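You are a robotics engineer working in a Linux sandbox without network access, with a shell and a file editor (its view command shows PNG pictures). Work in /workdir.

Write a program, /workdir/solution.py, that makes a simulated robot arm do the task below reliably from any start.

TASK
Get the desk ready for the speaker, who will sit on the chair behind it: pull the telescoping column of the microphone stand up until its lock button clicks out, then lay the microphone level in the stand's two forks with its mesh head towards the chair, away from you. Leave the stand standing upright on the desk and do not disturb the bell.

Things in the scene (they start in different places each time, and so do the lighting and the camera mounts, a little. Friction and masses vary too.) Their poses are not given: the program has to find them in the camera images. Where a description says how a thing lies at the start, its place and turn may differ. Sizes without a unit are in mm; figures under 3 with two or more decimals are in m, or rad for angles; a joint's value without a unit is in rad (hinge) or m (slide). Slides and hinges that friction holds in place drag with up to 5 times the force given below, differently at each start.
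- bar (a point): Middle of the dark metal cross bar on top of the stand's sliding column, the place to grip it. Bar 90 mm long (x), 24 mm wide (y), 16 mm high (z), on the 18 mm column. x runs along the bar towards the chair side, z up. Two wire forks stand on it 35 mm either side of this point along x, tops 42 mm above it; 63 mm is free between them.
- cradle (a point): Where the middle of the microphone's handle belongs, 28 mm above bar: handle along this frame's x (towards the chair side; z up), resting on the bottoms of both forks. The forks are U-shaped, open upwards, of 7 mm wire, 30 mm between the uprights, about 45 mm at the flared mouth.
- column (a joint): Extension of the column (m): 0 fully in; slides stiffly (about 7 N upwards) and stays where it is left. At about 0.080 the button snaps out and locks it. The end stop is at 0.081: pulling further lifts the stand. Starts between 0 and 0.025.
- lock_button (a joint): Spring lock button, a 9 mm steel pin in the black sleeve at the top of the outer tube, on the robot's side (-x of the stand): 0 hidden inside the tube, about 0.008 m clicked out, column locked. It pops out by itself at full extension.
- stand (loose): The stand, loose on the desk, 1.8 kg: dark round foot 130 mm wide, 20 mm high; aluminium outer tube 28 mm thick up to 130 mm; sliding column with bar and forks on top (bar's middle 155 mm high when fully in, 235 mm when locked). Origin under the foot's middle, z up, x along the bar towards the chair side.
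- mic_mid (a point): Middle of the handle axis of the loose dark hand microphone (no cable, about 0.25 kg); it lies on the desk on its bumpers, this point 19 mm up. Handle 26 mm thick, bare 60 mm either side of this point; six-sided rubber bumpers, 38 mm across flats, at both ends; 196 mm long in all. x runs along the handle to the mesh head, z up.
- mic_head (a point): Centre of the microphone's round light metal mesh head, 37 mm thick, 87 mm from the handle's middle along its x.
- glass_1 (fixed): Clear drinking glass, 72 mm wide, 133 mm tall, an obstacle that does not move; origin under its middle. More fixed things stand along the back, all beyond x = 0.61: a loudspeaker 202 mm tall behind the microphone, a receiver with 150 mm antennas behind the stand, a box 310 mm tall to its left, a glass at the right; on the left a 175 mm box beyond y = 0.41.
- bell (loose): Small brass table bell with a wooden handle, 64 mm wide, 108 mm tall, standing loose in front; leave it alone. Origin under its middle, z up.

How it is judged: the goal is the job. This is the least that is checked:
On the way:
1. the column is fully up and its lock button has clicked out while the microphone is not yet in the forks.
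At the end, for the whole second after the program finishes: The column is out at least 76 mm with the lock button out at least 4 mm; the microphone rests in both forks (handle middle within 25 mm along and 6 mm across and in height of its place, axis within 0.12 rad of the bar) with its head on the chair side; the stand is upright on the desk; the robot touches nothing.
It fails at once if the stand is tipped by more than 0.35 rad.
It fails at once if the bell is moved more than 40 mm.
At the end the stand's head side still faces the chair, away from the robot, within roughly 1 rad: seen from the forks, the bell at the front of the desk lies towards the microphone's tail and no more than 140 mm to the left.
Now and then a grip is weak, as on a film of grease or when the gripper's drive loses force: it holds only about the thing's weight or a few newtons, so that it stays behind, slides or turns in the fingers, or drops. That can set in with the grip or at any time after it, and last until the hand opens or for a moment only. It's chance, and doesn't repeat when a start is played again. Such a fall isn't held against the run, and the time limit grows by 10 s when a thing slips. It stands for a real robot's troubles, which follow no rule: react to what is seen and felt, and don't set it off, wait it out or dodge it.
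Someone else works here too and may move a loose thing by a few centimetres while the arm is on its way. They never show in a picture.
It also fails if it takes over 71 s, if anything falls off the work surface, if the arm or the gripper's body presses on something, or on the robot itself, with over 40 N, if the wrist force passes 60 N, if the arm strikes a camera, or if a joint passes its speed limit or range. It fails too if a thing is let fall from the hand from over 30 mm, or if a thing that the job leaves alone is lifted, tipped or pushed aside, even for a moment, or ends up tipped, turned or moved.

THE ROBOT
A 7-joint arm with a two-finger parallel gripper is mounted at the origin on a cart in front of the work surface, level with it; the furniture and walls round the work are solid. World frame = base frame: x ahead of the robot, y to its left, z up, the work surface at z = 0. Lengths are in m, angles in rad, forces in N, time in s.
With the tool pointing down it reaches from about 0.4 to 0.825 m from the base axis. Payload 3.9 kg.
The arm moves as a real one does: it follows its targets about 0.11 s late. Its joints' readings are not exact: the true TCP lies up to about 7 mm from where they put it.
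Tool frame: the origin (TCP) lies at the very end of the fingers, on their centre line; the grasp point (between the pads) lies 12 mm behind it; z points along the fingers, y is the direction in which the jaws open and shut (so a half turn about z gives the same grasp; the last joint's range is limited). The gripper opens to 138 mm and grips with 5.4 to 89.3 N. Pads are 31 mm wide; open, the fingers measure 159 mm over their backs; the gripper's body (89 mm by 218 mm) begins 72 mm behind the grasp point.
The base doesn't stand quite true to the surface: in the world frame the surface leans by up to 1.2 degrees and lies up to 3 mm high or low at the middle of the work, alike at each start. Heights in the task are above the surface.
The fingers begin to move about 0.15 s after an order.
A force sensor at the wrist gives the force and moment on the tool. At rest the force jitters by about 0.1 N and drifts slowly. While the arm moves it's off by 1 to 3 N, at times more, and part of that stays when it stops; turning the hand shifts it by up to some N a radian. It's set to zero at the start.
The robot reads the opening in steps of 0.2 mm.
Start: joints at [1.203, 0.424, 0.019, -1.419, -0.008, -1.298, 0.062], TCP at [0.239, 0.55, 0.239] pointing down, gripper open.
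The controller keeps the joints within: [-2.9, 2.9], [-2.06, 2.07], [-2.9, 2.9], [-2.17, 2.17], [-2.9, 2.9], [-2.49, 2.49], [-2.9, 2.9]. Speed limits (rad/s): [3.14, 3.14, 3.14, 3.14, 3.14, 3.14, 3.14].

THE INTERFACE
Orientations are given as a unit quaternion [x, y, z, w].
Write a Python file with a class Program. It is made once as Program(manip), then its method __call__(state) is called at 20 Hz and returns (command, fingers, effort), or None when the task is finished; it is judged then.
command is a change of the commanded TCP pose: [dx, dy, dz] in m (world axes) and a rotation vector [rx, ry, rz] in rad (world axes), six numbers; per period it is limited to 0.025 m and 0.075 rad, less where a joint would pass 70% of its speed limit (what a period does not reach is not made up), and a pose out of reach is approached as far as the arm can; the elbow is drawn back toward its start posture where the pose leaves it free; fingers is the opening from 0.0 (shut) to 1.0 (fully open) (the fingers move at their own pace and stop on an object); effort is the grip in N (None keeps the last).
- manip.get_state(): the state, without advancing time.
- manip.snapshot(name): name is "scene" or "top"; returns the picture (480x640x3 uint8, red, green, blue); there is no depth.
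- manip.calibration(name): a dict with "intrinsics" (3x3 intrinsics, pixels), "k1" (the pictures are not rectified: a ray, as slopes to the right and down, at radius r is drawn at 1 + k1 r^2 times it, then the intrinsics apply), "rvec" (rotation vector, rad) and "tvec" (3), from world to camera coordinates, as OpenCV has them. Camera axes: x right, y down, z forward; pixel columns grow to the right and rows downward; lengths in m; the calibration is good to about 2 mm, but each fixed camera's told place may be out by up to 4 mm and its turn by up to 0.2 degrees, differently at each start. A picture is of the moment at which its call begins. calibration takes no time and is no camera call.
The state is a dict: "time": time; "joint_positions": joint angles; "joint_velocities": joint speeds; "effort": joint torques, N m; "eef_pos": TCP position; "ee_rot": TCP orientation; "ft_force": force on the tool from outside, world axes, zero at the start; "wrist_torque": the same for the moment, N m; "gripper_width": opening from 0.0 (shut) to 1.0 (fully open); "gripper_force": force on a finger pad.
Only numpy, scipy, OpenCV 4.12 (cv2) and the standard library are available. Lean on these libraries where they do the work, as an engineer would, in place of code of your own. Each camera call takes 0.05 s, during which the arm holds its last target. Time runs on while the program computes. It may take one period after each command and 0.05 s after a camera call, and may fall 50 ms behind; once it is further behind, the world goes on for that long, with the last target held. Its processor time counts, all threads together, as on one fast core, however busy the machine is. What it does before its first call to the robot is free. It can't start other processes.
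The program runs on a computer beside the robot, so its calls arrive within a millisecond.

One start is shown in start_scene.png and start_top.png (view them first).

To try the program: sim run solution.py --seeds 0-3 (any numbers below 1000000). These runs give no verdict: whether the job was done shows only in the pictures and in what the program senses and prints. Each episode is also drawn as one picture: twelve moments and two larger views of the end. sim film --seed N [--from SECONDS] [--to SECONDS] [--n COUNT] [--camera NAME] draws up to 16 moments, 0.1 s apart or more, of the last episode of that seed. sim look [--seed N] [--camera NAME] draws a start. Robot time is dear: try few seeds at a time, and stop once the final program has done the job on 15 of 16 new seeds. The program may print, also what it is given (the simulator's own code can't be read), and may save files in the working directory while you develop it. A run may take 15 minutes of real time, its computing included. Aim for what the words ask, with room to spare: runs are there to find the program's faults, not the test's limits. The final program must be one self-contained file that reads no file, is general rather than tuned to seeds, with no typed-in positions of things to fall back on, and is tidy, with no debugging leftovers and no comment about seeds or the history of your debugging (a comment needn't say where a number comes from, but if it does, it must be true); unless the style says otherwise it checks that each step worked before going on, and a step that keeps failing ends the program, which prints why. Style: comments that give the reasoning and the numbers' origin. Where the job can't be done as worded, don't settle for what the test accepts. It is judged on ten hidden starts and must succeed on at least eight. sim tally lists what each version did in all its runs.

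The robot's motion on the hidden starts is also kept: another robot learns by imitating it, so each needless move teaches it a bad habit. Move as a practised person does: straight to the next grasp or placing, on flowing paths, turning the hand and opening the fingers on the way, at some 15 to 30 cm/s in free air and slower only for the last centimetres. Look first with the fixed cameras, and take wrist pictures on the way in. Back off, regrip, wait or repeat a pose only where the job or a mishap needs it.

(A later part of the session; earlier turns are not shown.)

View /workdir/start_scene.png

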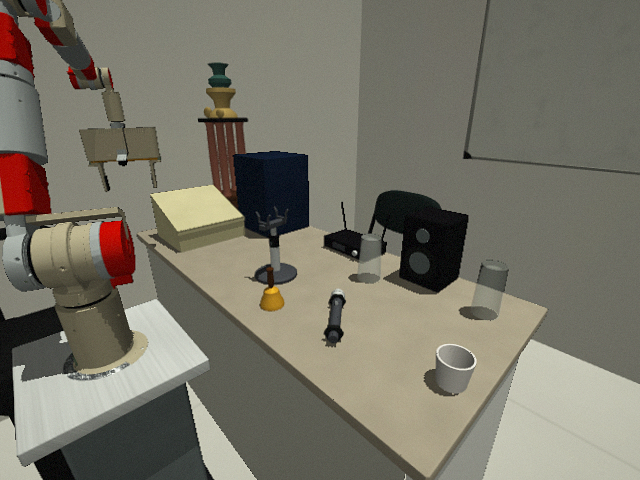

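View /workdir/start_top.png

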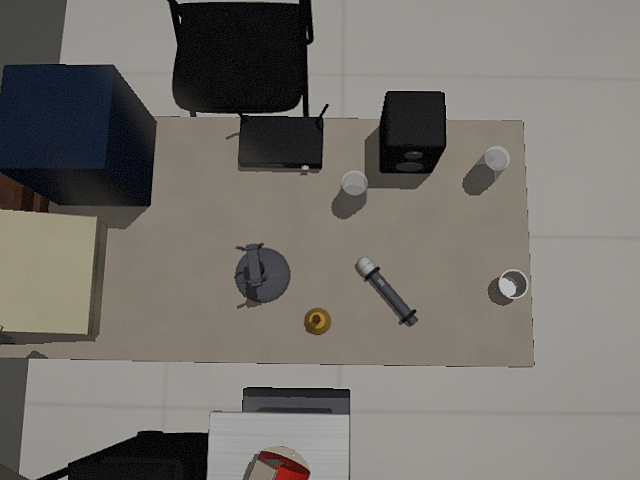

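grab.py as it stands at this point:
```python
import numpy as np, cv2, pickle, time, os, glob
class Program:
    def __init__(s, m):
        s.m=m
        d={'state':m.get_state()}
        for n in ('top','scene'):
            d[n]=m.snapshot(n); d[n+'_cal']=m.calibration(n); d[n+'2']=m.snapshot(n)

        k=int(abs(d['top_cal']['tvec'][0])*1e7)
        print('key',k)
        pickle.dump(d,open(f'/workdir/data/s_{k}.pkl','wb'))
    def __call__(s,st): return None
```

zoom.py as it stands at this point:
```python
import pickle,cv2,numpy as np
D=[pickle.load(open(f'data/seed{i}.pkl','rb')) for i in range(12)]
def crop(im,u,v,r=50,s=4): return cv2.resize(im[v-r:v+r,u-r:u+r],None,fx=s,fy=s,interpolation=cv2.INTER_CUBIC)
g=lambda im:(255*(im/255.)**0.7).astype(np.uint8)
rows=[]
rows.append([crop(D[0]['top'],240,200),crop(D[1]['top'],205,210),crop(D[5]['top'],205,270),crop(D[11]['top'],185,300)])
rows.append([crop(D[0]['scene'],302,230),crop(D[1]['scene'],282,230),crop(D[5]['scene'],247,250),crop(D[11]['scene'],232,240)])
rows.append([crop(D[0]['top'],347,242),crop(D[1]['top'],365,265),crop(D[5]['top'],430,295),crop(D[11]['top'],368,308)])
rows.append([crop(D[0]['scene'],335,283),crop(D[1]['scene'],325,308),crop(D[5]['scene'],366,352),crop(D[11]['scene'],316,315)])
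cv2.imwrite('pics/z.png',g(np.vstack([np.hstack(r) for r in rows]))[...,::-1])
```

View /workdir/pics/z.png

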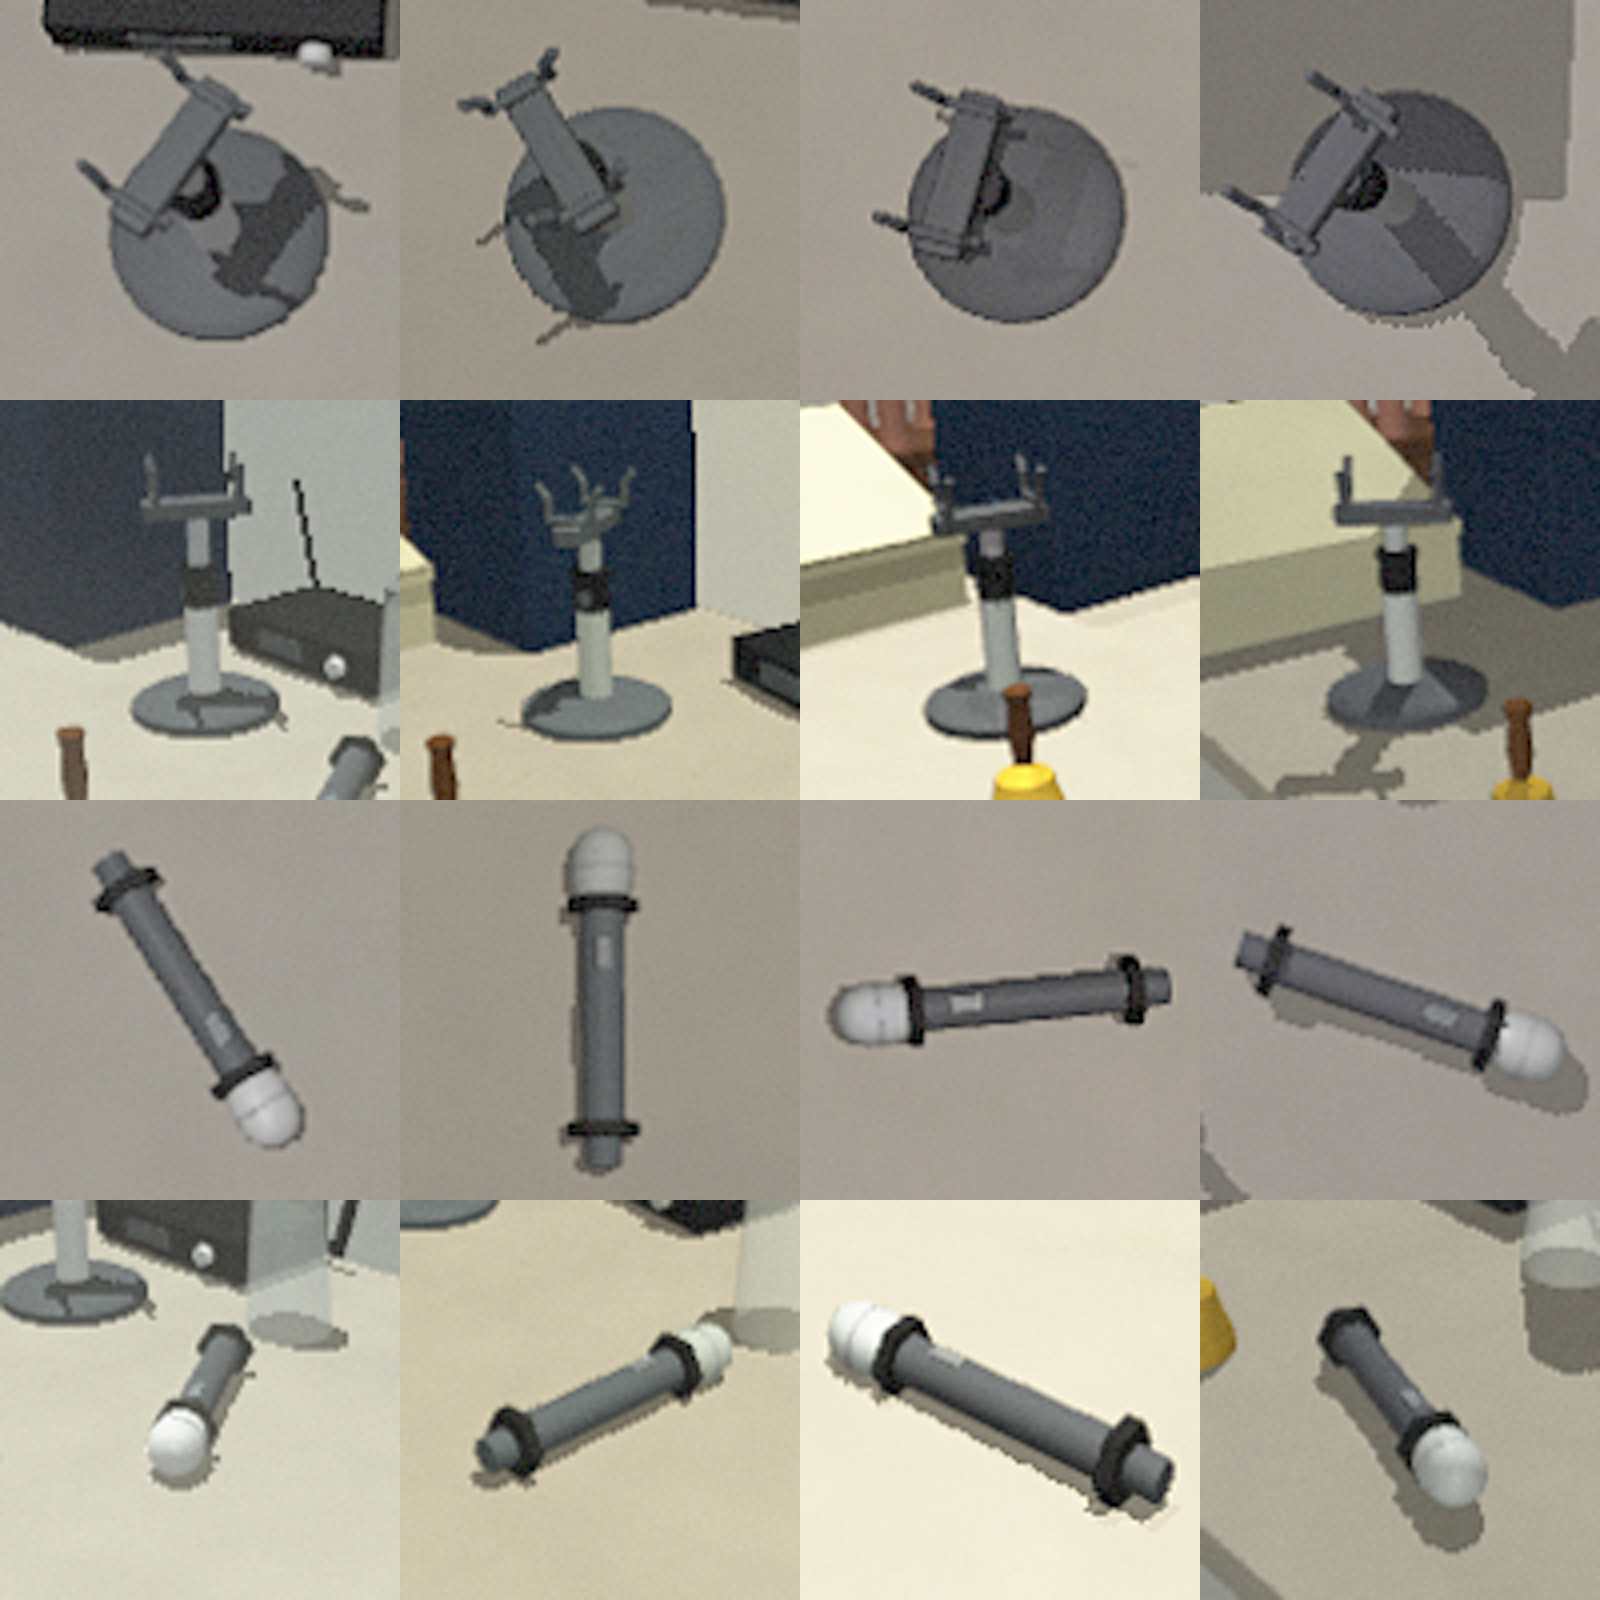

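```bash
cd /workdir; sim run grab.py --seeds 12-35 | grep -E "seed|key" > keys.txt; python3 - <<'E'
import re,os
for i,k in enumerate(re.findall(r'key (\d+)',open('keys.txt').read())): os.rename(f'data/s_{k}.pkl',f'data/seed{i+12}.pkl')
E
cat > vis.py <<'E'
import cv2
import numpy as np
from scipy.interpolate import BSpline
from scipy.optimize import least_squares
from scipy.spatial.transform import Rotation

X, Y, Z = np.eye(3)

# Sizes from the task description (m).
BAR_LOW = 0.155           # height of the bar's middle with the column fully in
STROKE = 0.081            # column's end stop
CRADLE = 0.028            # handle axis above the bar's middle
FORK_TOP = 0.042          # fork tips above the bar's middle
MIC_AXIS = 0.019          # handle axis above the desk
GLASS = (0.036, 0.133)    # radius, height
# The white cup is not in the description; its size is measured from the pictures.
CUP = (0.038, 0.078)
# Part of the desk that is searched: x range, y range.
DESK = ((0.26, 0.76), (-0.56, 0.40))


def wrap(angle):
    return (angle + np.pi) % (2 * np.pi) - np.pi


def unit(v):
    return v / np.maximum(np.linalg.norm(v, axis=-1, keepdims=True), 1e-9)


def heading(yaw):
    return np.array([np.cos(yaw), np.sin(yaw), 0.0])


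def grid(*axes):
    return np.stack(np.meshgrid(*axes, indexing="ij"), -1).reshape(-1, len(axes))


def flat(xy, z=0.0):
    """Points of the desk plane, raised to height z."""
    xy = np.asarray(xy)[..., :2]
    return np.concatenate([xy, np.full(xy.shape[:-1] + (1,), z)], -1)


def sample(image, pixels):
    """Bilinear image values at an (n, m, 2) array of pixel positions."""
    return cv2.remap(image, pixels.astype(np.float32), None, cv2.INTER_LINEAR)


class View:
    """One picture with its camera model and its edges."""

    def __init__(self, name, picture, calibration):
        self.name, self.picture = name, picture
        self.K = np.asarray(calibration["intrinsics"], float)
        self.k1 = float(calibration["k1"])
        self.R = cv2.Rodrigues(np.asarray(calibration["rvec"], float))[0]
        self.t = np.asarray(calibration["tvec"], float)
        self.eye = -self.R.T @ self.t
        # On a log scale an edge is equally strong in light and in shadow.
        grey = cv2.cvtColor(picture, cv2.COLOR_RGB2GRAY).astype(np.float32)
        self.grey = cv2.GaussianBlur(grey, (0, 0), 0.7)
        level = 8 * (self.grey + 25)
        self.slope = cv2.merge([cv2.Sobel(self.grey, -1, 1, 0) / level,
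                                cv2.Sobel(self.grey, -1, 0, 1) / level])

    def project(self, points):
        c = points @ self.R.T + self.t
        ray = c[..., :2] / c[..., 2:]
        ray = ray * (1 + self.k1 * (ray[..., :1] ** 2 + ray[..., 1:] ** 2))
        return ray * np.diag(self.K)[:2] + self.K[:2, 2]


DARK, LIGHT, EITHER = 1, -1, 0


class Outline:
    """The edges a thing shows to one camera: points, outward directions, and which side is darker."""

    def __init__(self, view):
        self.view = view
        self.points, self.outward, self.shade = np.zeros((0, 3)), np.zeros((0, 3)), np.zeros(0)

    def add(self, points, outward, shade):
        self.points = np.vstack([self.points, points])
        self.outward = np.vstack([self.outward, np.broadcast_to(outward, points.shape)])
        self.shade = np.append(self.shade, np.full(len(points), shade))

    def line(self, a, b, outward, shade, n):
        self.add(a + np.outer((np.arange(n) + 0.5) / n, b - a), outward, shade)

    def rod(self, a, b, radius, shade, n):
        side = unit(np.cross(b - a, a - self.view.eye))
        for s in (side, -side):
            self.line(a + radius * s, b + radius * s, s, shade, n)

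    def arc(self, centre, radius, u, v, half_angle, shade, n):
        angle = ((np.arange(n) + 0.5) / n * 2 - 1) * half_angle
        outward = np.outer(np.cos(angle), u) + np.outer(np.sin(angle), v)
        tangent = np.cross(np.cross(u, v), outward)
        across = unit(np.cross(tangent, centre - self.view.eye))
        self.add(centre + radius * outward, across * np.sign(np.sum(across * outward, 1))[:, None], shade)

    def pixels(self):
        at = self.view.project(self.points)
        return at, unit(self.view.project(self.points + 1e-3 * self.outward) - at)

    def strength(self, pixels, normals):
        slope = sample(self.view.slope, pixels)
        across = slope[..., 0] * normals[:, 0] + slope[..., 1] * normals[:, 1]
        along = slope[..., 0] * normals[:, 1] - slope[..., 1] * normals[:, 0]
        return np.maximum(np.where(self.shade == EITHER, np.abs(across), across * self.shade) - 0.7 * np.abs(along), 0)

    def match(self, shifts=np.zeros((1, 3))):
        """Share of the outline (0 to 1) that lies on edges, for each shift of the thing."""
        strength = self.strength(self.view.project(self.points + shifts[:, None]), self.pixels()[1])
        return np.mean(np.tanh(strength / 0.04), 1)

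    def nearest_edges(self, reach):
        """Where the picture has the edge of each point, within reach pixels, and how clear it is."""
        at, normals = self.pixels()
        steps = np.linspace(-reach, reach, 17)[:, None]
        strength = self.strength(at + steps[..., None] * normals, normals)
        peak = steps[strength.argmax(0), 0]
        weight = strength ** 2 * (np.abs(steps - peak) < 1.1) + 1e-12
        offset = np.sum(weight * steps, 0) / weight.sum(0)
        clarity = np.tanh(strength.max(0) / 0.04) * (np.abs(peak) < reach)
        return at + offset[:, None] * normals, normals, clarity


def base_outline(view, pose):
    """Foot, tube and sleeve of the stand; pose is (x, y, z, ...)."""
    o, at = Outline(view), pose[:3]
    front = unit(flat(view.eye - at))
    side = np.cross(Z, front)
    o.arc(at + 0.001 * Z, 0.065, front, side, np.pi / 2, DARK, 20)
    o.arc(at + 0.008 * Z, 0.065, -front, side, np.pi / 2, DARK, 20)
    if view.name == "scene":
        o.rod(at + 0.022 * Z, at + 0.095 * Z, 0.014, EITHER, 10)
        o.rod(at + 0.102 * Z, at + 0.128 * Z, 0.017, DARK, 4)
        rim = at + 0.098 * Z + 0.015 * front
        o.line(rim - 0.009 * side, rim + 0.009 * side, -Z, DARK, 5)
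        rim = at + 0.019 * Z + 0.013 * front
        o.line(rim - 0.008 * side, rim + 0.008 * side, -Z, LIGHT, 4)
    return o


def crown_outline(view, pose, o=None):
    """Column, bar and forks; pose is (x, y, z, yaw, extension)."""
    o = o or Outline(view)
    bar = pose[:3] + (BAR_LOW + pose[4]) * Z
    u, v = heading(pose[3]), heading(pose[3] + np.pi / 2)
    sight = view.eye - bar
    for long, half_long, short, half_short, n in ((u, 0.030, v, 0.012, 12), (v, 0.010, u, 0.045, 4)):
        across = unit(np.cross(long, sight))
        for s in (across, -across):
            edge = bar + half_short * np.sign(s @ short) * short + 0.008 * np.sign(s[2]) * Z
            o.line(edge - half_long * long, edge + half_long * long, s, EITHER, n)
    for end, side in grid([-0.035, 0.035], [-1, 1]):
        root, knee, tip = (bar + end * u + side * y * v + z * Z
                           for y, z in ((0.0185, 0.014), (0.0185, 0.030), (0.026, 0.042)))
        if view.name == "scene":
            o.rod(root, knee, 0.004, EITHER, 2)
        o.rod(knee, tip, 0.0035, EITHER, 2)
    if view.name == "scene":
        o.rod(pose[:3] + 0.137 * Z, bar - 0.014 * Z, 0.009, EITHER, 4)
    return o


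def stand_outline(view, pose):
    return crown_outline(view, pose, base_outline(view, pose))


def mic_outline(view, pose):
    """The level microphone; pose is (x, y, z, yaw), z the height of its underside."""
    o, mid = Outline(view), pose[:3] + MIC_AXIS * Z
    u, v = heading(pose[3]), heading(pose[3] + np.pi / 2)
    o.rod(mid - 0.054 * u, mid + 0.054 * u, 0.013, DARK, 12)
    o.rod(mid - 0.087 * u, mid - 0.075 * u, 0.011, DARK, 2)
    head = mid + 0.087 * u
    sight = unit(view.eye - head)
    side = unit(np.cross(sight, u))
    o.arc(head, 0.0185, np.cross(side, sight), side, 1.7, EITHER, 10)
    if view.name == "top":
        neck = mid + 0.069 * u + 0.017 * Z
        o.line(neck - 0.012 * v, neck + 0.012 * v, u, DARK, 8)
        o.line(mid - 0.090 * u - 0.007 * v, mid - 0.090 * u + 0.007 * v, -u, DARK, 3)
    for x in (-0.065, 0.065):
        o.rod(mid + (x - 0.002) * u, mid + (x + 0.002) * u, 0.021, DARK, 2)
    return o


def vessel_outline(view, pose, size):
    """A glass or cup of the given radius and height; pose is (x, y, z)."""
    o, (radius, height) = Outline(view), size
    o.arc(pose[:3] + height * Z, radius, X, Y, np.pi, LIGHT if view.name == "top" else EITHER, 24)
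    if view.name == "scene":
        o.rod(pose[:3] + 0.3 * height * Z, pose[:3] + height * Z, radius, EITHER, 12)
    return o


def fit(outline, views, pose, slack, bias=None):
    """Draw a pose onto the edges in the views.

    slack says how far each number of the pose is expected to change. Each camera sees the thing
    shifted by its own calibration error (bias), which is fitted too unless it is given.
    """
    n, start = len(pose), np.array(pose, float)
    known = np.ravel([bias[v.name] if bias else np.zeros(3) for v in views])
    prior = np.concatenate([start, known])
    spread = np.concatenate([slack, np.full(known.size, 1e-5 if bias else 0.003)])

    def seen_by(i, p):
        return outline(views[i], np.concatenate([p[:3] + p[n + 3 * i:n + 3 * i + 3], p[3:n]]))

    p = prior.copy()
    for reach in (3.0, 2.0, 1.5):
        rows, gaps = [], []
        for i, view in enumerate(views):
            o = seen_by(i, p)
            at = view.project(o.points)
            edges, normals, clarity = o.nearest_edges(reach)
            moved = [o.points + 1e-4 * axis for axis in (X, Y, Z)]
            moved += [seen_by(i, p + 1e-4 * np.eye(len(p))[k]).points for k in range(3, n)]
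            J = np.zeros((len(at), len(p)))
            J[:, :n] = np.sum((view.project(np.array(moved)) - at) * normals, -1).T / 1e-4
            J[:, n + 3 * i:n + 3 * i + 3] = J[:, :3]
            rows.append(J * clarity[:, None])
            gaps.append(np.sum((edges - at) * normals, 1) * clarity)
        A, b = np.vstack(rows) * spread / 0.6, np.concatenate(gaps) / 0.6
        step = np.zeros(len(p))
        for _ in range(5):    # reweighting lets go of shadows and hidden edges
            w = 1 / (1 + (A @ step - b) ** 2 / reach)
            step = np.linalg.solve(A.T * w @ A + np.eye(len(p)), A.T * w @ b + (prior - p) / spread)
        p += step * spread
    return p[:n], {v.name: p[n + 3 * i:n + 3 * i + 3] for i, v in enumerate(views)}
E
cat > t1.py <<'E'
from vis import *
import pickle,time,sys
def load(i):
    d=pickle.load(open(f'data/seed{i}.pkl','rb'))
    return [View(n,d[n],d[n+'_cal']) for n in ('top','scene')]
def sh(p,b): p=np.array(p,float); p[:3]+=b; return p
def best_shift(o,shifts):
    s=o.match(shifts);return shifts[s.argmax()],s.max()
def draw(v,o,r=50,s=4):
    at,_=o.pixels(); c=np.round((at.min(0)+at.max(0))/2).astype(int)
    im=cv2.getRectSubPix(v.picture,(2*r+1,2*r+1),(float(c[0]),float(c[1])))
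    im=(255*(cv2.resize(im,None,fx=s,fy=s,interpolation=cv2.INTER_CUBIC)/255.)**.7).astype(np.uint8)
    for a in at: cv2.circle(im,tuple(np.round((a-c+r+.5)*s-.5).astype(int)),1,(255,0,0),-1)
    return im
if __name__=='__main__':
  ims=[]
  np.set_printoptions(precision=3,suppress=True,linewidth=200)
  for i in range(36):
    V=load(i);top,sc=V;t0=time.time()
    G=flat(grid(np.arange(*DESK[0],.004),np.arange(*DESK[1],.004)))
    p,s=best_shift(base_outline(top,np.array([.5,0,0])),G-[.5,0,0]);p=p+[.5,0,0]
    p,b=fit(base_outline,V,p,[.01,.01,.003])
    H=grid(np.arange(-1.2,1.2,.08),np.arange(0,.03,.004))
    S=[sum(crown_outline(v,sh(np.r_[p,h],b[v.name])).match()[0] for v in V) for h in H]
    p,b=fit(stand_outline,V,np.r_[p,H[np.argmax(S)]],[.01,.01,.003,.1,.01])
    print(i,'stand',p,b['top']*1e3,b['scene']*1e3,np.array([f(v,sh(p,b[v.name])).match()[0] for v in V for f in (base_outline,crown_outline)]),round(time.time()-t0,2))
    row=[draw(v,stand_outline(v,sh(p,b[v.name]))) for v in V]
    t0=time.time()
    g=np.log(sample(top.grey,top.project(flat(G,.019)).reshape(125,-1,2))+25)
    bh=cv2.morphologyEx(g,cv2.MORPH_BLACKHAT,cv2.getStructuringElement(cv2.MORPH_ELLIPSE,(15,15)))
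    C=G[bh.ravel()>.15]
    R=[(best_shift(mic_outline(top,np.array([.45,-.1,0,y])),C-[.45,-.1,0]),y) for y in np.arange(-np.pi,np.pi,.08)]
    (m,s),y=max(R,key=lambda r:r[0][1]); s2=max(r[0][1] for r in R if abs(wrap(r[1]-y))>.5)
    m,b=fit(mic_outline,V,np.r_[m+[.45,-.1,0],y],[.01,.01,.003,.1])
    print('   mic',m,b['top']*1e3,b['scene']*1e3,np.array([s,s2]+[mic_outline(v,sh(m,b[v.name])).match()[0] for v in V]),len(C),round(time.time()-t0,2))
    row+=[draw(v,mic_outline(v,sh(m,b[v.name]))) for v in V]
    ims.append(np.hstack(row))
  cv2.imwrite('pics/z.png',np.vstack([ims[k] for k in (0,1,5,11)])[...,::-1])
E
OMP_NUM_THREADS=1 python3 t1.py
```

View /workdir/pics/z.png

```text
0 stand [ 0.626  0.105 -0.    -0.61   0.026] [ 0.67  -0.502 -3.653] [-0.72   0.526  3.171] [0.875 0.742 0.821 0.819] 0.39
   mic [ 0.555 -0.132 -0.005 -2.583] [ 1.479  2.049 -1.655] [-1.58  -2.023 -3.671] [0.977 0.723 0.959 0.637] 2447 0.63
1 stand [ 0.588  0.164 -0.003  0.54   0.014] [-2.166  1.816 -4.314] [ 2.157 -1.806  2.91 ] [0.936 0.805 0.866 0.782] 0.44
   mic [ 0.446 -0.199 -0.002 -0.016] [-0.236  0.996 -0.123] [ 0.429 -0.903 -2.154] [0.917 0.697 0.929 0.76 ] 2182 0.55
2 stand [ 0.572  0.188  0.001 -0.48   0.012] [ 3.167 -1.359 -0.356] [-3.265  1.363  0.508] [0.851 0.665 0.764 0.902] 0.4
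   mic [ 0.496 -0.263  0.001  0.446] [ 0.531 -2.696  0.427] [-0.544  2.807  0.19 ] [0.93  0.666 0.917 0.753] 3261 0.79
3 stand [ 0.614  0.023 -0.004  0.123  0.013] [ 0.791 -2.734 -5.236] [-0.836  2.729  3.737] [0.938 0.761 0.922 0.815] 0.44
   mic [ 0.518 -0.296  0.001  1.12 ] [ 1.349 -1.869  0.322] [-1.565  1.867  0.619] [0.929 0.704 0.93  0.736] 2140 0.55
4 stand [ 0.621  0.079 -0.003 -0.511  0.013] [-0.789 -1.315 -4.423] [0.765 1.371 3.427] [0.898 0.707 0.898 0.808] 0.39
   mic [ 0.435 -0.271 -0.001 -3.031] [-0.276 -0.786 -1.226] [0.528 0.843 0.106] [0.961 0.712 0.959 0.782] 2313 0.58
5 stand [ 0.471  0.178 -0.005 -0.231  0.007] [-1.358 -2.793 -4.619] [1.407 2.951 2.398] [0.9   0.664 0.888 0.813] 0.39
   mic [ 0.409 -0.355 -0.001  1.654] [-1.683 -3.026 -1.853] [1.733 3.142 1.321] [0.985 0.712 0.958 0.805] 2387 0.62
6 stand [ 0.54   0.203 -0.001 -0.13   0.003] [-0.064 -1.566 -3.945] [0.017 1.591 3.234] [0.886 0.696 0.852 0.841] 0.45
   mic [ 0.568 -0.15   0.    -0.964] [-2.03   0.293 -1.77 ] [ 1.989 -0.092  2.012] [0.926 0.694 0.917 0.84 ] 1928 0.5
7 stand [ 0.618  0.119 -0.005 -0.396  0.013] [ 0.096 -2.146 -3.024] [-0.086  2.249  1.392] [0.879 0.588 0.831 0.745] 0.4
   mic [ 0.433 -0.154 -0.     1.135] [ 1.936 -0.929  0.205] [-2.224  0.726 -0.456] [0.93  0.715 0.943 0.765] 2359 0.6
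8 stand [ 0.496  0.103 -0.003  0.357  0.01 ] [-0.843 -1.297 -5.311] [0.792 1.291 3.97 ] [0.95  0.782 0.827 0.774] 0.4
   mic [ 0.55  -0.251 -0.     2.699] [ 0.758 -2.371 -1.741] [-0.902  2.453  1.719] [0.977 0.71  0.966 0.822] 2429 0.62
9 stand [ 0.593  0.175 -0.002  0.35   0.018] [ 3.158 -2.379 -5.007] [-3.262  2.306  4.465] [0.949 0.779 0.867 0.847] 0.44
   mic [ 0.442 -0.307  0.    -2.528] [ 1.214 -1.648  0.362] [-1.394  1.769 -0.32 ] [0.908 0.719 0.945 0.839] 2221 0.57
10 stand [ 0.55   0.008 -0.001 -0.361  0.008] [-0.702 -1.302 -4.238] [0.714 1.328 3.645] [0.899 0.622 0.813 0.814] 0.4
   mic [ 0.416 -0.336 -0.     0.494] [0.157 0.779 0.707] [-0.484 -0.812 -0.874] [0.904 0.699 0.918 0.749] 1918 0.5
11 stand [ 0.409  0.225 -0.003 -0.558  0.005] [-1.139 -0.235 -1.45 ] [ 1.234  0.352 -0.115] [0.901 0.773 0.895 0.755] 0.4
   mic [ 0.4   -0.187 -0.001 -1.887] [-1.281  0.926 -0.839] [ 1.287 -0.803 -0.323] [0.9   0.702 0.939 0.777] 2910 0.74
12 stand [ 0.442  0.261 -0.006 -0.383  0.017] [-0.632 -0.939 -2.732] [0.558 0.93  0.661] [0.863 0.785 0.864 0.806] 0.43
   mic [ 0.492 -0.35   0.001 -2.188] [-1.819 -0.633  0.008] [2.188 0.83  1.227] [0.952 0.717 0.947 0.793] 2463 0.62
13 stand [ 0.608  0.235 -0.001 -0.251  0.   ] [ 1.805 -0.623 -2.684] [-1.878  0.577  2.398] [0.888 0.751 0.837 0.79 ] 0.38
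   mic [ 0.489 -0.354  0.     1.157] [-0.231 -3.195 -0.708] [0.282 3.411 1.109] [0.977 0.703 0.979 0.783] 2056 0.51
14 stand [ 0.553  0.179 -0.003  0.443  0.005] [-0.772 -0.561 -5.432] [0.729 0.585 4.087] [0.925 0.749 0.798 0.696] 0.38
   mic [ 0.463 -0.354 -0.001  2.624] [ 1.26  -2.088 -1.632] [-1.372  2.254  0.652] [0.946 0.707 0.95  0.751] 2511 0.63
15 stand [ 0.517  0.144 -0.001 -0.544  0.011] [-2.429  0.38   0.877] [ 2.446 -0.291 -0.347] [0.928 0.79  0.854 0.893] 0.43
   mic [ 0.474 -0.329 -0.002 -0.279] [ 0.314 -1.049 -0.839] [-0.172  0.945 -1.597] [0.902 0.689 0.908 0.773] 1900 0.51
16 stand [ 0.604  0.192 -0.002 -0.129  0.019] [-1.186 -1.348 -3.322] [1.109 1.308 3.115] [0.883 0.704 0.855 0.775] 0.39
   mic [ 0.419 -0.303  0.     1.795] [-0.671 -3.566 -1.299] [0.938 3.675 1.499] [0.947 0.709 0.971 0.875] 2475 0.65
17 stand [ 0.607  0.022 -0.002 -0.145  0.01 ] [-1.065 -0.505 -4.621] [1.003 0.496 3.926] [0.946 0.703 0.865 0.815] 0.4
   mic [ 0.515 -0.28   0.    -0.694] [-1.608 -1.112 -1.169] [1.867 1.124 1.6  ] [0.921 0.685 0.933 0.854] 1934 0.49
18 stand [ 0.639  0.14  -0.004 -0.486  0.01 ] [-1.362  1.217 -4.941] [ 1.372 -1.14   2.396] [0.836 0.728 0.828 0.841] 0.42
   mic [ 0.533 -0.242 -0.003  2.823] [ 0.749 -0.059 -2.258] [-0.687  0.21  -1.115] [0.912 0.706 0.944 0.784] 2228 0.57
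19 stand [ 0.466  0.272 -0.005 -0.466  0.011] [ 2.393  0.394 -1.872] [-2.468 -0.395 -0.035] [0.83  0.656 0.84  0.899] 0.4
   mic [ 0.402 -0.201 -0.002  0.195] [-1.218  1.059  0.122] [ 1.022 -1.145 -1.747] [0.922 0.698 0.918 0.747] 1999 0.51
20 stand [0.556 0.168 0.001 0.044 0.011] [ 0.406  0.245 -2.082] [-0.509 -0.307  2.4  ] [0.894 0.718 0.866 0.887] 0.4
   mic [ 0.53  -0.275  0.001 -1.262] [-0.271  0.39  -1.117] [ 0.134 -0.32   1.893] [0.769 0.669 0.884 0.909] 2873 0.72
21 stand [ 0.602  0.124  0.002 -0.514  0.02 ] [ 0.039 -0.796 -2.683] [-0.079  0.807  3.132] [0.867 0.744 0.871 0.852] 0.43
   mic [ 0.482 -0.169  0.001  2.497] [ 1.464 -2.319 -0.89 ] [-1.641  2.565  1.543] [0.981 0.697 0.974 0.808] 2040 0.52
22 stand [ 0.446  0.137 -0.004  0.207  0.022] [ 0.7   -1.18  -2.539] [-0.766  1.157  1.208] [0.898 0.8   0.869 0.771] 0.39
   mic [ 0.565 -0.228 -0.001 -1.623] [ 0.379  1.741 -0.049] [-0.312 -1.705 -1.332] [0.968 0.729 0.936 0.753] 2402 0.6
23 stand [ 0.576  0.086  0.    -0.429  0.021] [ 1.754 -1.321 -1.811] [-1.785  1.353  1.835] [0.867 0.671 0.791 0.798] 0.39
   mic [ 0.521 -0.187  0.001 -0.116] [-1.742 -0.517 -0.718] [1.79  0.6   1.566] [0.933 0.653 0.926 0.838] 3093 0.76
24 stand [ 0.626  0.082 -0.006  0.022  0.021] [-1.603 -0.344 -2.011] [1.629 0.416 0.108] [0.936 0.667 0.916 0.832] 0.43
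   mic [ 0.453 -0.337 -0.001 -2.465] [ 0.176  2.284 -0.189] [-0.044 -2.398 -1.257] [0.965 0.707 0.95  0.826] 2543 0.63
25 stand [ 0.556  0.122 -0.003 -0.144  0.015] [-0.566  1.681 -2.599] [ 0.516 -1.718  1.593] [0.903 0.72  0.849 0.855] 0.38
   mic [ 0.364 -0.388 -0.001  0.966] [-1.138 -1.014 -1.326] [ 1.093  0.975 -0.048] [0.913 0.664 0.928 0.772] 2659 0.63
26 stand [ 0.525 -0.008 -0.004  0.257  0.017] [ 0.347 -0.414 -4.039] [-0.412  0.392  2.646] [0.947 0.791 0.836 0.836] 0.41
   mic [ 0.582 -0.2   -0.     1.539] [ 0.596 -2.788 -0.402] [-0.734  2.772  0.086] [0.906 0.711 0.942 0.867] 2152 0.51
27 stand [ 0.475 -0.006 -0.004 -0.209  0.003] [ 0.643 -2.701 -3.841] [-0.692  2.741  2.104] [0.958 0.701 0.865 0.852] 0.38
   mic [ 0.607 -0.269 -0.001  2.586] [ 0.498 -1.067 -1.136] [-0.587  1.295 -0.097] [0.972 0.776 0.959 0.803] 2220 0.52
28 stand [ 0.496  0.153 -0.003 -0.552  0.014] [-1.357 -0.355  0.768] [ 1.411  0.494 -1.339] [0.939 0.809 0.826 0.851] 0.38
   mic [ 0.463 -0.202 -0.001  1.468] [ 0.017 -1.685 -0.728] [-0.131  1.546 -0.351] [0.869 0.697 0.963 0.775] 2351 0.55
29 stand [ 0.522  0.188 -0.002 -0.28   0.016] [-3.87   1.23  -3.439] [ 3.861 -1.17   2.6  ] [0.902 0.823 0.824 0.843] 0.4
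   mic [ 0.496 -0.219 -0.001 -1.248] [-3.612  2.463 -2.396] [ 3.993 -2.749  1.849] [0.917 0.707 0.921 0.965] 2090 0.5
30 stand [ 0.474  0.077 -0.001  0.113  0.021] [-2.217 -0.556 -3.471] [2.181 0.524 2.692] [0.936 0.715 0.798 0.831] 0.38
   mic [ 0.46  -0.335  0.001  2.787] [-1.549 -0.148 -1.297] [1.533 0.225 2.348] [0.923 0.704 0.953 0.966] 2462 0.61
31 stand [ 0.493  0.061 -0.003 -0.032  0.016] [ 2.272 -1.576 -4.194] [-2.294  1.552  2.796] [0.921 0.785 0.843 0.748] 0.38
   mic [ 0.439 -0.24   0.     1.977] [ 1.98  -2.486 -0.625] [-2.083  2.871  0.7  ] [0.964 0.711 0.992 0.856] 2673 0.63
32 stand [ 0.488  0.034 -0.005 -0.199  0.005] [ 0.767  1.441 -3.81 ] [-0.8   -1.471  1.78 ] [0.936 0.543 0.847 0.871] 0.4
   mic [ 0.452 -0.174 -0.     0.758] [-1.794  0.838 -0.002] [ 1.828 -1.018 -0.267] [0.977 0.728 0.951 0.715] 2135 0.52
33 stand [ 0.559  0.191  0.    -0.309  0.006] [-1.253  1.366  0.532] [ 1.237 -1.327 -0.59 ] [0.873 0.71  0.721 0.825] 0.39
   mic [ 0.569 -0.397  0.     0.936] [-1.911 -0.697 -1.203] [2.032 0.608 1.374] [0.955 0.721 0.956 0.821] 2769 0.7
34 stand [ 0.521  0.173 -0.002  0.218  0.001] [ 0.292 -1.648 -3.58 ] [-0.338  1.622  2.77 ] [0.923 0.643 0.762 0.768] 0.4
   mic [ 0.392 -0.188  0.001  1.315] [ 0.028 -1.207 -0.55 ] [0.008 1.223 1.759] [0.962 0.721 0.958 0.697] 1786 0.45
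35 stand [ 0.598  0.088 -0.003  0.545  0.025] [-0.927  1.434 -2.928] [ 0.877 -1.429  1.773] [0.949 0.735 0.852 0.743] 0.43
   mic [ 0.51  -0.27  -0.001  1.048] [-0.438  0.101 -1.913] [ 0.294 -0.271  1.376] [0.923 0.711 0.937 0.764] 1969 0.51
```

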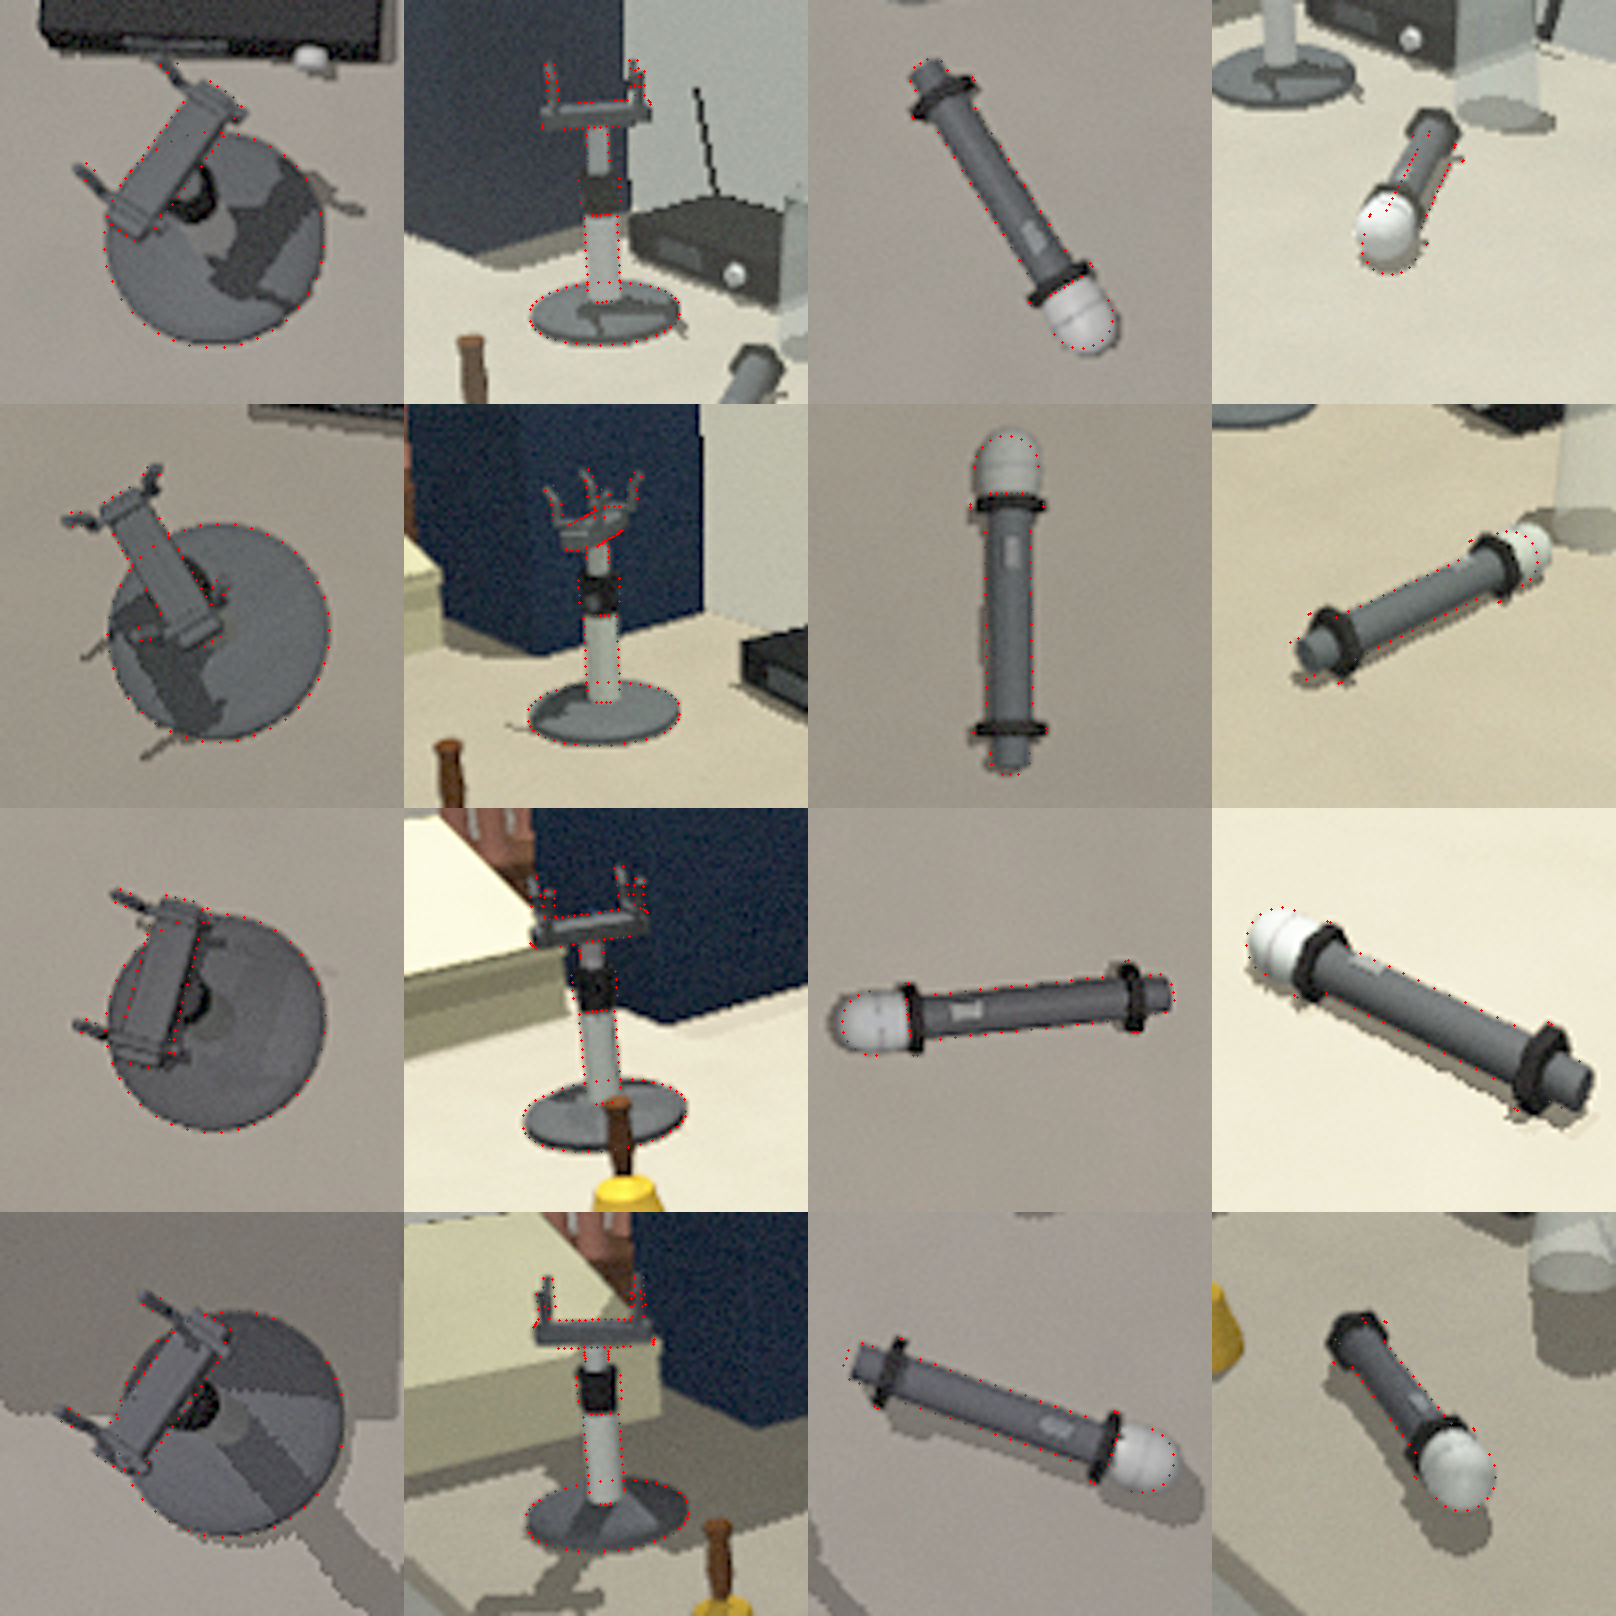

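```bash
cd /workdir; python3 - <<'E'
s=open('vis.py').read()
s=s.replace("level = 8 * (self.grey + 25)","level = 8 * (cv2.blur(grey, (11, 11)) + 25)")
s=s.replace("rim = at + 0.019 * Z + 0.013 * front","rim = at + 0.013 * Z + 0.013 * front")
s=s.replace("""    p = prior.copy()
""","""    p = prior.copy()
    if not bias:
        for i, view in enumerate(views):
            across = np.linalg.svd([start[:3] - view.eye])[2][1:]
            shifts = grid(*[np.arange(-0.014, 0.015, 0.002)] * 2) @ across
            p[n + 3 * i:n + 3 * i + 3] = shifts[seen_by(i, p).match(shifts).argmax()]
""")
s=s.replace("for reach in (3.0, 2.0, 1.5)","for reach in (2.5, 2.0, 1.5)")
open('vis.py','w').write(s)
E
cat > t2.py <<'E'
from t1 import *
import re
np.set_printoptions(precision=1,suppress=True,linewidth=200)
txt=open('t1.out').read()
S=[np.array(x.split(),float) for x in re.findall(r'stand \[(.*?)\]',txt)];M=[np.array(x.split(),float) for x in re.findall(r'mic \[(.*?)\]',txt)]
res={};B={}
for i in range(36):
    V=load(i)
    for nm,f,p,sl in(('s',stand_outline,S[i],[.01,.01,.003,.1,.01]),('m',mic_outline,M[i],[.01,.01,.003,.1])):
        p,b=fit(f,V,p,sl);B.setdefault(nm,[]).append(np.r_[b['top']-b['scene'],p[2]]*1e3)
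        for v in V:
            o=f(v,sh(p,b[v.name]));e,n,c=o.nearest_edges(2.5);at=v.project(o.points)
            mm=np.linalg.norm(v.project(o.points+1e-3*o.outward)-at,axis=1)
            res.setdefault((nm,v.name),[]).append(np.where(c>.3,np.sum((e-at)*n,1)/mm,np.nan))
for k,r in res.items(): print(k,np.nanmedian(r,0))
for k,b in B.items(): print(k,np.mean(b,0),np.std(b,0))
E
export OMP_NUM_THREADS=1; python3 t1.py > t1.out; python3 t2.py
```

```text
('s', 'top') [-0.1 -0.4 -0.4 -0.5 -0.6 -0.6 -0.6 -0.6 -0.4 -0.4 -0.5 -0.3 -0.2 -0.3 -0.1  0.1  0.4  0.3  0.4  0.3 -0.2 -0.4 -0.3 -0.4  0.2  0.   0.1  0.4  0.3  0.6  0.7 -0.6  0.2  0.4  0.4  0.6  0.3  0.3  0.2
  0.1 -2.  -3.9 -3.5 -3.4 -3.4 -3.1 -3.6 -3.7 -3.7 -3.7 -3.6 -3.  -0.1 -0.3 -0.4 -0.5 -0.6 -0.7 -0.6 -0.6 -0.5 -0.5 -0.2 -0.4 -1.  -0.6 -0.6 -0.7  0.1  0.2 -2.5 -1.5 -0.8 -0.8  2.8  0.   0.7  0.9
 -0.7 -0.4 -0.6 -0.8  0.7  0.4  0.4  0.4 -0.6 -0.2]
('s', 'scene') [-0.8 -0.2 -0.   0.1  0.2  0.4  0.6  0.7  0.5  0.8  0.5  0.3  0.6  0.4  0.3  0.4  0.4  0.5  0.4  0.8 -1.5 -1.3 -1.  -0.3  0.   0.6  1.3  1.6  1.8  nan  nan  2.4  2.7  2.2  1.8  1.4  1.1  1.   0.7
  0.1 -2.3 -4.5 -0.9  0.  -0.4 -0.2 -0.4 -0.5 -0.5  1.  -1.1 -4.3 -0.3  0.8  0.3  0.2 -0.  -0.2  0.2  1.9 -3.8 -3.9 -2.1  0.5 -2.8 -2.5 -2.  -0.5  0.8  1.1  1.2  1.1  0.8 -6.4 -6.4 -6.6 -6.5 -0.9
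 -1.1 -1.  -1.2 -0.9 -0.8 -1.1 -1.7 -1.1 -0.8 -0.8 -0.6  3.7  0.4 -0.1 -0.4 -0.8 -0.6 -0.7 -0.9 -0.8 -1.  -0.6 -1.  -0.7  0.1  1.1  2.  -1.1 -1.1 -1.3 -1.   1.   0.6 -3.6 -1.1  0.9  0.8  0.1 -0.6
  0.5  1.1 -3.6 -0.3  0.9  1.9 -0.4 -0.2 -6.1  0.8 -0.6 -0.3 -0.9  0.7  0.6  1.   0.2  0.8 -5.9  0.3  0.9  1.5 -0.2 -0.  -0.4 -0.4 -0.3 -0.1 -0.7 -0.8 -0.6 -0.2]
('m', 'top') [ 0.4  0.5  0.5  0.5  0.5  0.4  0.6  0.4  0.4  0.6  0.4  0.3  0.4  0.5  0.5  0.5  0.5  0.6  0.6  0.6  0.6  0.8  0.8  0.7  0.5  0.5  0.3  0.3 -2.4 -1.8 -1.5 -0.2 -0.1 -0.  -0.1 -1.2 -1.9 -2.5 -0.2
 -0.1 -0.1 -0.1 -0.1 -0.1 -0.1 -0.2 -1.8 -1.5 -2.1  0.1  0.1 -0.1 -0.1 -0.3  0.1  0.3  0.8]
('m', 'scene') [ 0.1 -0.   0.2  0.1  0.1  0.1  0.1  0.2  0.4  0.1  0.5  1.3  0.1  0.1 -0.   0.2  0.3  0.1  0.1  0.2  0.1  0.1 -0.   0.2 -0.6 -0.3 -0.   0.4 -0.9 -0.2 -0.1 -0.1  0.3 -0.2  0.2  0.2  0.   0.4 -0.8
 -0.7 -0.3 -0.6 -0.4 -0.1 -0.3 -0.6]
s [ 0.3  0.2 -2.6 -0.9] [3.1 2.3 2.5 2.1]
m [-1.5  0.5 -1.2 -0.7] [3.4 3.9 2.4 3.6]
/workdir/t2.py:15: RuntimeWarning: All-NaN slice encountered
  for k,r in res.items(): print(k,np.nanmedian(r,0))
```

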